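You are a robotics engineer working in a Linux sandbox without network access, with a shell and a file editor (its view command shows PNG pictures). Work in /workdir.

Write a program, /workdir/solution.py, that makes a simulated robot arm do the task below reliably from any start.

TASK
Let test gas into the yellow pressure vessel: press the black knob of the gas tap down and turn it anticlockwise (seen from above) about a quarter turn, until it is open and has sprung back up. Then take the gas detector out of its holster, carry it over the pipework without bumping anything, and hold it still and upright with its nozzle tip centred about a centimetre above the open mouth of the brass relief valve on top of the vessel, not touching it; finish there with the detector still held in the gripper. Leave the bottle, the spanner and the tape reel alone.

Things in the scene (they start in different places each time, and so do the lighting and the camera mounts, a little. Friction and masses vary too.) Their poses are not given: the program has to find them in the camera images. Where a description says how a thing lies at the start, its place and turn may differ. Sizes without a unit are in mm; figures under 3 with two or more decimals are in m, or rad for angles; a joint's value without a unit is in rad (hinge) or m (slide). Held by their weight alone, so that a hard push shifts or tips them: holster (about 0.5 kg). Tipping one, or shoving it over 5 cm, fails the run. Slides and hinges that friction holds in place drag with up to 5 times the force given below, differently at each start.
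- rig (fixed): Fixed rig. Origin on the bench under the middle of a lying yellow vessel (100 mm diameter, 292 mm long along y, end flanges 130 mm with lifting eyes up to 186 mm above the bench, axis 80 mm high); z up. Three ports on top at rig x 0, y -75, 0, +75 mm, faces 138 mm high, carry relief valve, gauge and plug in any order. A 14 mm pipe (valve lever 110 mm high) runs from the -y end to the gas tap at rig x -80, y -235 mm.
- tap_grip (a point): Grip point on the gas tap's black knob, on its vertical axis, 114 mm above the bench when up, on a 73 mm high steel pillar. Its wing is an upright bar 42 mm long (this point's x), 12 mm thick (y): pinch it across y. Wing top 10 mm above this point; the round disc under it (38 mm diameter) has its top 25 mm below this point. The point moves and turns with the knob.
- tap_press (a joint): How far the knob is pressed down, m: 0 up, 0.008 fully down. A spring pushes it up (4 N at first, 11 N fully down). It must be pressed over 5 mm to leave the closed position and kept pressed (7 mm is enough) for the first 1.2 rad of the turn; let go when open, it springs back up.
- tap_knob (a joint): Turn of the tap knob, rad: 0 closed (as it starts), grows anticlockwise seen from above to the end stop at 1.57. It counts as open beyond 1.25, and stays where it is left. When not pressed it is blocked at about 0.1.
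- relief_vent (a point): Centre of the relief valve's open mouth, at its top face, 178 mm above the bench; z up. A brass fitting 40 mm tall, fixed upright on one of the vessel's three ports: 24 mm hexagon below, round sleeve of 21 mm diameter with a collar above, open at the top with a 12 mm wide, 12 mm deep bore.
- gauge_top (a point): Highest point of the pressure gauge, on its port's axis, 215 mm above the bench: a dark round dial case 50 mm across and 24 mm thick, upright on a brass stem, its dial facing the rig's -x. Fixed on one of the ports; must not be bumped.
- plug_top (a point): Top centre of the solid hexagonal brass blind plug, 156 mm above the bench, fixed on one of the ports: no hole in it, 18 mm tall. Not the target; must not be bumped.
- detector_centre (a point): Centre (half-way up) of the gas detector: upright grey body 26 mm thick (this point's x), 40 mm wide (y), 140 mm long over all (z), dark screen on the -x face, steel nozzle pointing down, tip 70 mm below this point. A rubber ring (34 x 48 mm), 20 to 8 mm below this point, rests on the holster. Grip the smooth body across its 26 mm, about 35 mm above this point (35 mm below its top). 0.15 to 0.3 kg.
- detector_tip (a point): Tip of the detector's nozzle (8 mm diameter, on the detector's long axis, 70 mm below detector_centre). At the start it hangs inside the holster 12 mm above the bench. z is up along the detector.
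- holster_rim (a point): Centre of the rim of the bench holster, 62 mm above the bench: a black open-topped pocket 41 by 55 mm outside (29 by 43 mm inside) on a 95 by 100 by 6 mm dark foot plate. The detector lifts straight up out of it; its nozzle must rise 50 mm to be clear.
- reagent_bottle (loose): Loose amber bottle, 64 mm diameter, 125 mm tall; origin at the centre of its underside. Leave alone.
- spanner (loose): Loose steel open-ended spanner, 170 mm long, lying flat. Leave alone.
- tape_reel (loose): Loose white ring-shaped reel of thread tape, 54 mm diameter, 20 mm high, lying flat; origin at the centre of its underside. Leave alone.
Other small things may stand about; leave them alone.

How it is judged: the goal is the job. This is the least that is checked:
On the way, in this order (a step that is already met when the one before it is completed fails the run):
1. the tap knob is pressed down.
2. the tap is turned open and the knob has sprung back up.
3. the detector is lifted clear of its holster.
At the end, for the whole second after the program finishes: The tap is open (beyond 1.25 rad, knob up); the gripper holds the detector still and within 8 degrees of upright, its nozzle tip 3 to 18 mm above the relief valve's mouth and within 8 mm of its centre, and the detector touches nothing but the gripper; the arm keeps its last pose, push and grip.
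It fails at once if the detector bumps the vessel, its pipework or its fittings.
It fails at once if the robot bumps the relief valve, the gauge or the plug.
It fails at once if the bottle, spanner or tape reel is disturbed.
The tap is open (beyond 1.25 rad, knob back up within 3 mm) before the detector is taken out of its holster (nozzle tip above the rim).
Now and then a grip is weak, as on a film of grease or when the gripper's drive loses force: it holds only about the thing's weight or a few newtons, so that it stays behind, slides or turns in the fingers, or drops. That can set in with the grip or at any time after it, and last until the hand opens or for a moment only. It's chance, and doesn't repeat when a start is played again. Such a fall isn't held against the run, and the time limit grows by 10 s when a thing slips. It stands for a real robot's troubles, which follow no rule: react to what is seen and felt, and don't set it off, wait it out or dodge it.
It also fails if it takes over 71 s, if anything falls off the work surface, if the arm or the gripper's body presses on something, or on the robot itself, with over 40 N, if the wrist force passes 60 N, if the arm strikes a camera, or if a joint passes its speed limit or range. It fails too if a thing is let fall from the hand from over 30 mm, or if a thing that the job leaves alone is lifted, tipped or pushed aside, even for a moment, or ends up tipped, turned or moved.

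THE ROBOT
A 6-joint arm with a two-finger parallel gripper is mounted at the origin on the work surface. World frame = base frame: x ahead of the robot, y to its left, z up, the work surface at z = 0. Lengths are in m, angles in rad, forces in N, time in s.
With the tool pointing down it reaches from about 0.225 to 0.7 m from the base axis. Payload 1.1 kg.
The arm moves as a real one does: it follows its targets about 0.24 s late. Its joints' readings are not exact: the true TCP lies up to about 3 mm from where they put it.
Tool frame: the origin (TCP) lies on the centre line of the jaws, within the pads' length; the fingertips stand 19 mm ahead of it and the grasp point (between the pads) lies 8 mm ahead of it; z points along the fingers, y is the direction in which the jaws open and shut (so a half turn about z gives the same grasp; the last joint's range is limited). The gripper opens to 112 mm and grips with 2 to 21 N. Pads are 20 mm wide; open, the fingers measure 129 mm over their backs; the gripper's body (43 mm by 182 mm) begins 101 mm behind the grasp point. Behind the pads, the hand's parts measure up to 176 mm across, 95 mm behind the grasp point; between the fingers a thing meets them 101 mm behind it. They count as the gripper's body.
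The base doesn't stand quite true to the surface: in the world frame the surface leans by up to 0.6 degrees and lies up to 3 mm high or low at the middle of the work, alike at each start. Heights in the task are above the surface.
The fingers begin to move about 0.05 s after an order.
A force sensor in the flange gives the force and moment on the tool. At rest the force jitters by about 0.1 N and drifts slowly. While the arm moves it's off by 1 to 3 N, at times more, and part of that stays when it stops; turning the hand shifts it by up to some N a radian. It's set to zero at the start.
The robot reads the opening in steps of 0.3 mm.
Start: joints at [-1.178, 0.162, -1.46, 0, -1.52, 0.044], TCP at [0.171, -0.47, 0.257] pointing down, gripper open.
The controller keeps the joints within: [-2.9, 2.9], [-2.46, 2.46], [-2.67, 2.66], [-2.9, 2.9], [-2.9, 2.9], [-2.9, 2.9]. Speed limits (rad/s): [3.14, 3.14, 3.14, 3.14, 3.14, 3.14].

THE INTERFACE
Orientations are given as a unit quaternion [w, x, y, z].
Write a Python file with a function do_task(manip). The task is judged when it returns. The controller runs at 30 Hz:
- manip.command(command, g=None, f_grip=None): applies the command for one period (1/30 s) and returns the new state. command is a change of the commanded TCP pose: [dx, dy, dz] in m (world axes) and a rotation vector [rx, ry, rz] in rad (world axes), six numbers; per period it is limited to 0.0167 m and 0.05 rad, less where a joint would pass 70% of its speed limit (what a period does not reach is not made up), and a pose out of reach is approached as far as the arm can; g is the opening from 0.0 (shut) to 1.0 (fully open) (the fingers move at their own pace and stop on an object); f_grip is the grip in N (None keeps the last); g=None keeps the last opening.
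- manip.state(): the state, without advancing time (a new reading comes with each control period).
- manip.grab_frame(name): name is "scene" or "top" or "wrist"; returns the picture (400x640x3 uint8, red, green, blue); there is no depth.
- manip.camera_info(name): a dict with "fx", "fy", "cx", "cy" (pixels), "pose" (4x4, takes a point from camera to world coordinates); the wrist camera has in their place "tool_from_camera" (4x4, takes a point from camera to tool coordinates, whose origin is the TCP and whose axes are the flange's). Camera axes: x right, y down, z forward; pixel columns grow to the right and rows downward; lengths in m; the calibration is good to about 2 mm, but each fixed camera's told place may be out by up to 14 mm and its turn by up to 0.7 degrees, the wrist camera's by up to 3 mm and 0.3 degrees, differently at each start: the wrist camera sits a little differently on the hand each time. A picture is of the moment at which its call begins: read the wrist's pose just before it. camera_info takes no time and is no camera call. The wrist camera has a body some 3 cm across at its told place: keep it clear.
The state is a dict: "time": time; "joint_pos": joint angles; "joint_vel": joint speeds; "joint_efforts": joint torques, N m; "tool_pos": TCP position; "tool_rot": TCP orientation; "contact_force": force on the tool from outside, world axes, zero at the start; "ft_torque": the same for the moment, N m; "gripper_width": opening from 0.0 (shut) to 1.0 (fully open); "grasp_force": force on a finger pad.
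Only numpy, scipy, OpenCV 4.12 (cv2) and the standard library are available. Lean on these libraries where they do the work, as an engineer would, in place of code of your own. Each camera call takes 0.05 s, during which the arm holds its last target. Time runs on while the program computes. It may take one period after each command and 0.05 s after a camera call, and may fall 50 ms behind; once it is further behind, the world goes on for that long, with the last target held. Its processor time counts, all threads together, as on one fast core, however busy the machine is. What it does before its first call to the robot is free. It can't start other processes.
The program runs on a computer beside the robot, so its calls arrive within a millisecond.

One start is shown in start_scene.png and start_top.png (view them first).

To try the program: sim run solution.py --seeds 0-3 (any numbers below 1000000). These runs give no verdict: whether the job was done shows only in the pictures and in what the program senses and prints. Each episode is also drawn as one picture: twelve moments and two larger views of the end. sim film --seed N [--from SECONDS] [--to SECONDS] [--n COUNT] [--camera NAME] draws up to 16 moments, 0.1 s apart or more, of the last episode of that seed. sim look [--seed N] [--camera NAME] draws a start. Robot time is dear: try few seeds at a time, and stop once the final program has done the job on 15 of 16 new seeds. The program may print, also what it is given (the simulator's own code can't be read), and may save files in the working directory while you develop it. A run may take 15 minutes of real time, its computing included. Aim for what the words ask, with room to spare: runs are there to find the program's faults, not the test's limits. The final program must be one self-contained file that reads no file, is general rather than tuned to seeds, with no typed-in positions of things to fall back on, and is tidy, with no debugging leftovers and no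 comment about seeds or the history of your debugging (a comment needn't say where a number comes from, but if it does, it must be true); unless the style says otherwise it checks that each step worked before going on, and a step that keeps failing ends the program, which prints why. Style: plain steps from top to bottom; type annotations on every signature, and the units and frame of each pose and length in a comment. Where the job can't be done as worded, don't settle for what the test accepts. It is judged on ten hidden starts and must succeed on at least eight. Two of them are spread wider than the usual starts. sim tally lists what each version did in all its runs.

```bash
cd /workdir; ls -la; sim --help; nproc; python3 -V
```

View /workdir/start_scene.png

View /workdir/start_top.png

```text
total 680
drwxr-xr-x  3 agent agent   4096 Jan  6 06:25 .
drwxr-xr-x 23 root  root    4096 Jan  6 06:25 ..
drwxr-xr-x  2 agent agent   4096 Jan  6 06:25 pics
-rw-r--r--  1 agent agent 335053 Jan  1  1970 start_scene.png
-rw-r--r--  1 agent agent 348012 Jan  1  1970 start_top.png
usage: sim [-h] {run,look,film,tally} ...

positional arguments:
  {run,look,film,tally}

options:
  -h, --help            show this help message and exit
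4
Python 3.13.15
```

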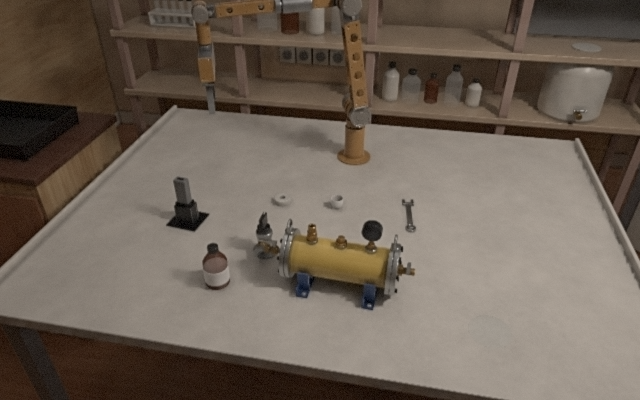

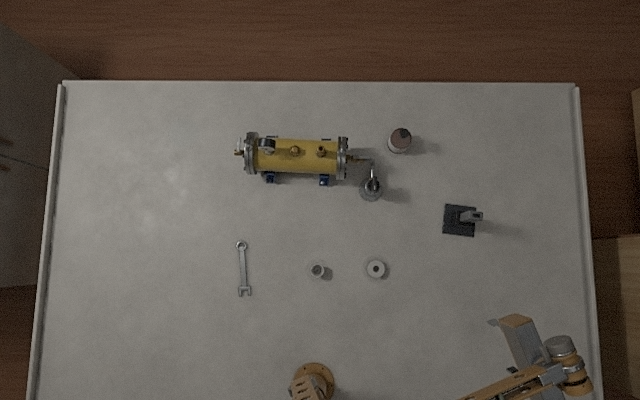

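```bash
cd /workdir; for c in run look film tally; do sim $c --help; done; for s in 0 1 2 3 4 5; do sim look --seed $s --camera top; done; ls pics; python3 -c "import matplotlib; print(1)"
```

```text
usage: sim run [-h] [--seeds SEEDS] [--film] program

positional arguments:
  program

options:
  -h, --help     show this help message and exit
  --seeds SEEDS
  --film
usage: sim look [-h] [--seed SEED] [--camera CAMERA]

options:
  -h, --help       show this help message and exit
  --seed SEED
  --camera CAMERA
usage: sim film [-h] [--seed SEED] [--from START] [--to STOP] [--n N]
                [--camera CAMERA]

options:
  -h, --help       show this help message and exit
  --seed SEED
  --from START
  --to STOP
  --n N
  --camera CAMERA
usage: sim tally [-h] [program]

positional arguments:
  program

options:
  -h, --help  show this help message and exit
picture: /workdir/pics/look_1.png
picture: /workdir/pics/look_2.png
picture: /workdir/pics/look_3.png
picture: /workdir/pics/look_4.png
picture: /workdir/pics/look_5.png
picture: /workdir/pics/look_6.png
look_1.png
look_2.png
look_3.png
look_4.png
look_5.png
look_6.png
Traceback (most recent call last):
  File "<string>", line 1, in <module>
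    import matplotlib; print(1)
    ^^^^^^^^^^^^^^^^^
ModuleNotFoundError: No module named 'matplotlib'
```

```bash
cd /workdir; for s in 6 7 8 9 10 11; do sim look --seed $s --camera top; done; python3 -c "
import cv2,numpy as np
ims=[cv2.imread(f'pics/look_{i}.png') for i in range(1,13)]
print(ims[0].shape)
ims=[cv2.resize(i,(640,400)) for i in ims]
cv2.imwrite('m.png',np.vstack([np.hstack(ims[i:i+3]) for i in range(0,12,3)]))"
```

View /workdir/m.png

```text
picture: /workdir/pics/look_7.png
picture: /workdir/pics/look_8.png
picture: /workdir/pics/look_9.png
picture: /workdir/pics/look_10.png
picture: /workdir/pics/look_11.png
picture: /workdir/pics/look_12.png
(400, 640, 3)
```

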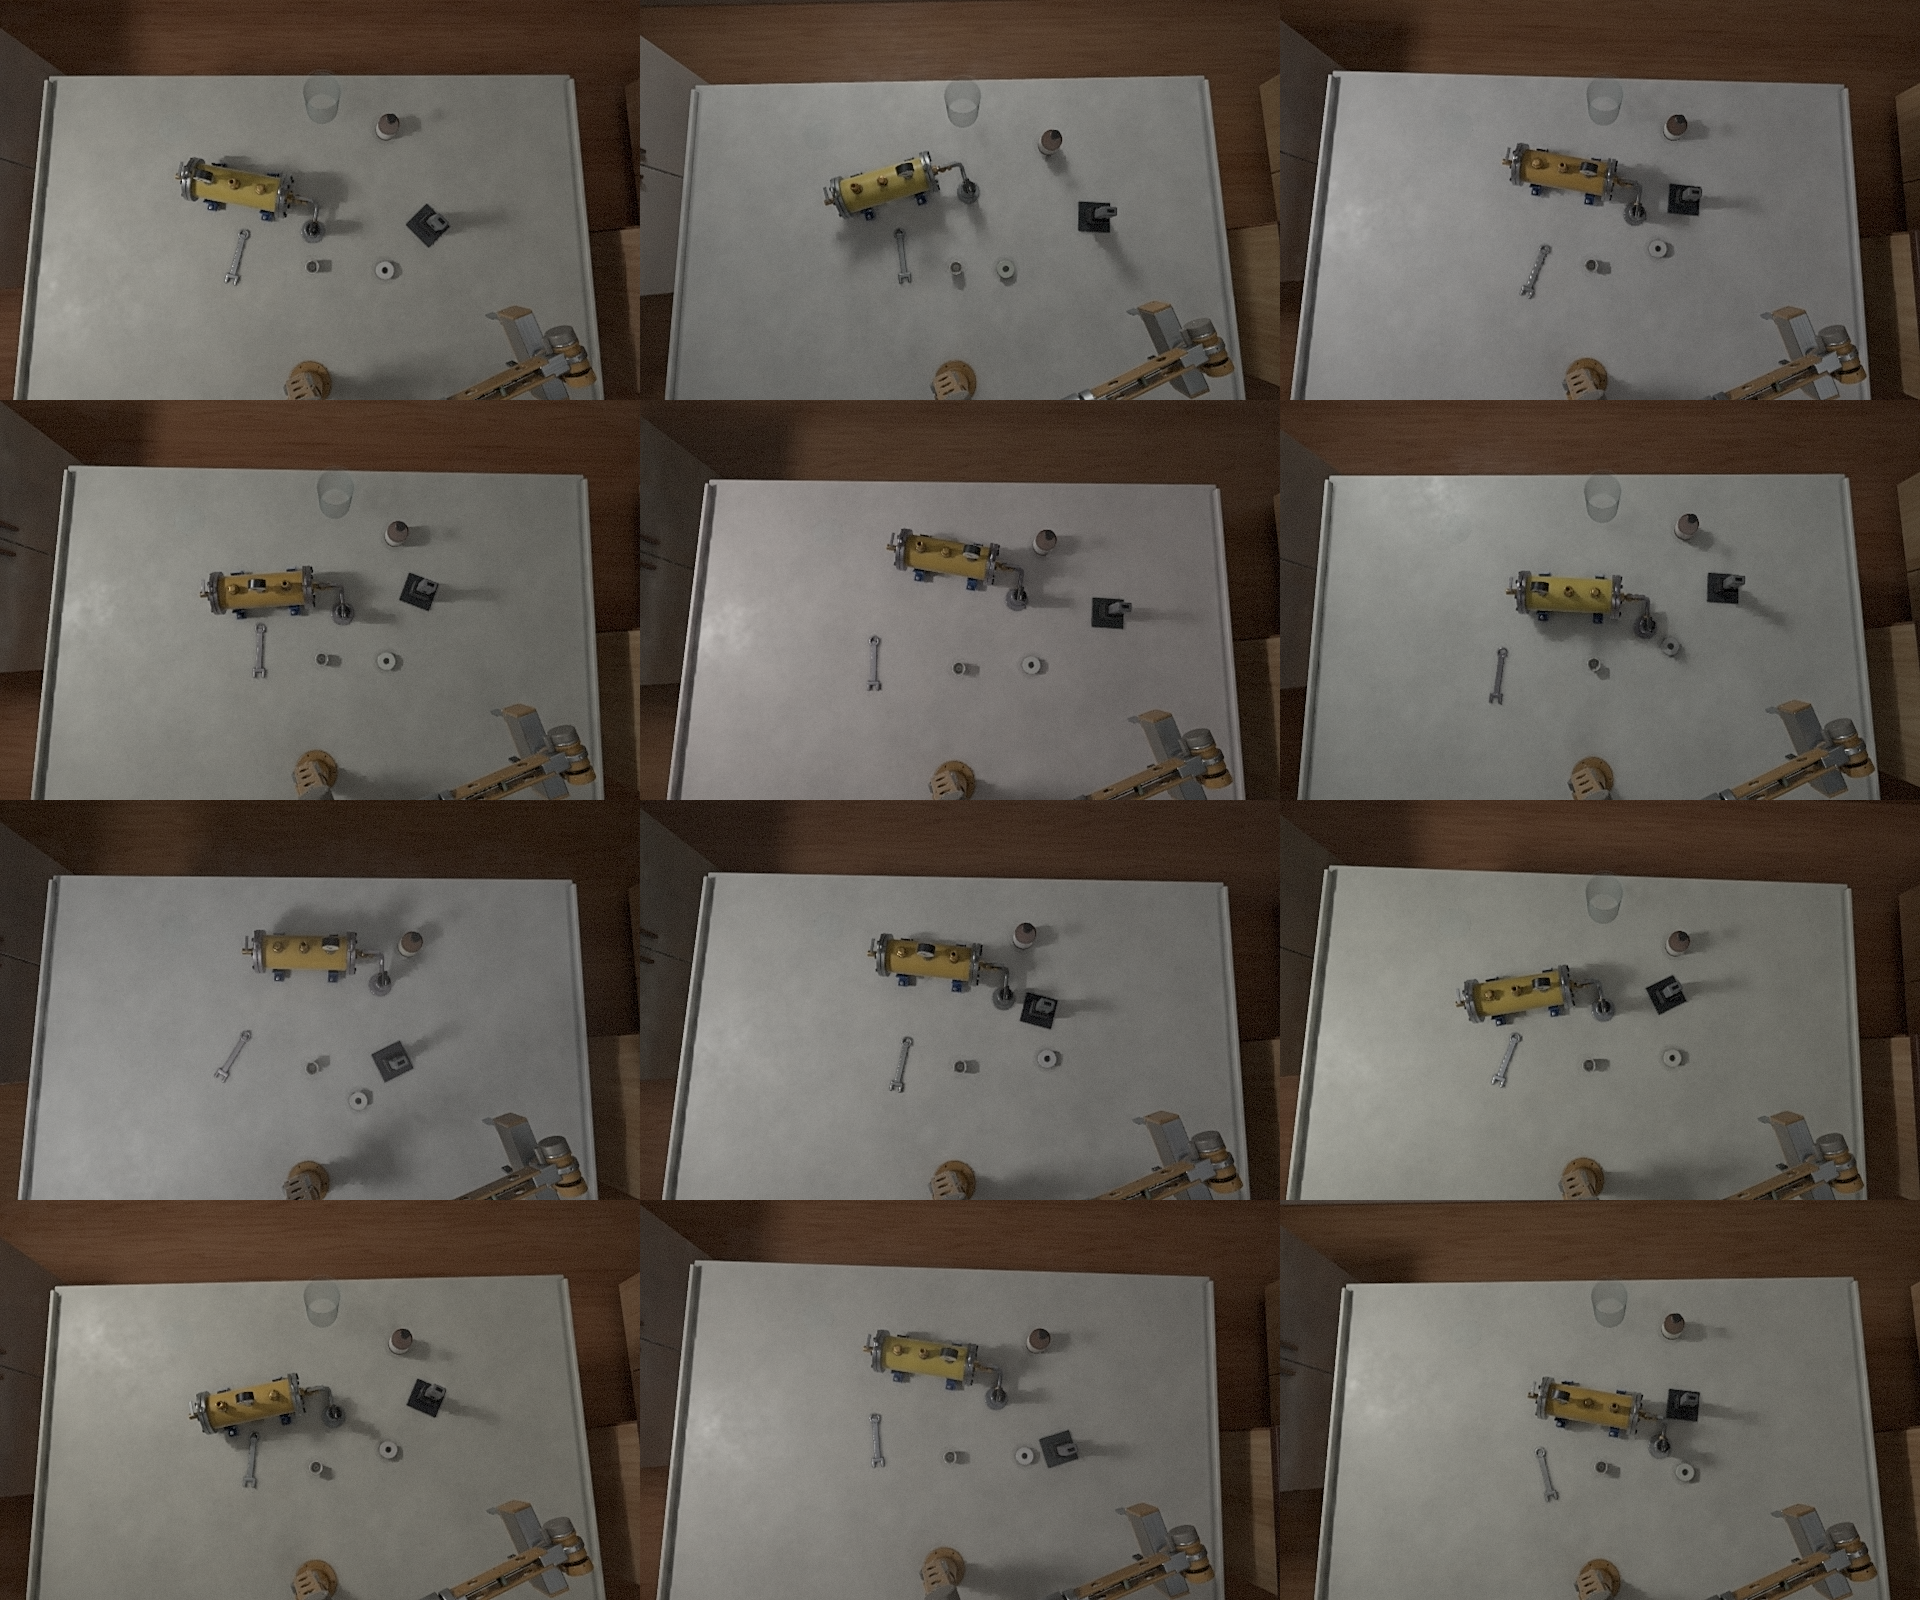

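```bash
cd /workdir; mkdir -p d; cat > p0.py <<'E'
import numpy as np, cv2
def do_task(m):
    np.set_printoptions(precision=4,suppress=True)
    print(m.state())
    for n in ['scene','top','wrist']:
        print(n,m.camera_info(n))
        cv2.imwrite(f'd/p0_{n}.png',m.grab_frame(n)[...,::-1])
E
sim run p0.py --seeds 0; python3 -c "
import cv2,numpy as np
cv2.imwrite('m.png',np.vstack([cv2.resize(cv2.imread(f'd/p0_{n}.png'),None,fx=2,fy=2) for n in ['scene','wrist']]))"
```

View /workdir/m.png

```text
seed 0: ran (1.45 s)
  peaks (forces smoothed over 0.04 s; joint_speed as a share of its limit): {'wrist_N': 0.06, 'joint_speed': 0.0}
  printed:
    {'time': 0.0, 'joint_pos': array([-1.1806,  0.1615, -1.46  ,  0.0029, -1.5208,  0.0436]), 'joint_vel': array([ 0.0011, -0.0005, -0.0007, -0.0004, -0.0042, -0.0003]), 'joint_efforts': array([  0.0535, -11.8347,   9.0493,  -0.4522,  -0.1201,   0.0038]), 'tool_pos': array([ 0.1705, -0.4698,  0.2573]), 'tool_rot': array([-0.0014,  0.8184, -0.5746,  0.0005]), 'contact_force': array([0., 0., 0.]), 'ft_torque': array([-0.0001, -0.0011,  0.0007]), 'grasp_force': 0.0, 'gripper_width': 0.9992652329749103}
    scene {'fx': 498.4855060876127, 'fy': 498.4855060876127, 'cx': 315.640978092726, 'cy': 200.80563687712038, 'pose': array([[-0.2038,  0.5605, -0.8027,  1.6359],
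           [ 0.9788,  0.1317, -0.1565,  0.1937],
           [ 0.018 , -0.8176, -0.5755,  0.954 ],
           [ 0.    ,  0.    ,  0.    ,  1.    ]])}
    top {'fx': 411.85055710917925, 'fy': 411.85055710917925, 'cx': 324.7658728913939, 'cy': 200.14336977666187, 'pose': array([[-0.013 , -0.9912,  0.1318,  0.3798],
           [-0.9999,  0.0132,  0.0008, -0.047 ],
           [-0.0025, -0.1318, -0.9913,  1.2773],
           [ 0.    ,  0.    ,  0.    ,  1.    ]])}
    wrist {'fx': 425.4000923921148, 'fy': 425.4000923921148, 'cx': 328.7615496126974, 'cy': 195.7103881038238, 'tool_from_camera': array([[-0.0005, -0.9672, -0.2542,  0.0738],
           [ 1.    , -0.0005,  0.    ,  0.0046],
           [-0.0002, -0.2542,  0.9672, -0.1535],
           [ 0.    ,  0.    ,  0.    ,  1.    ]])}
1 run
```

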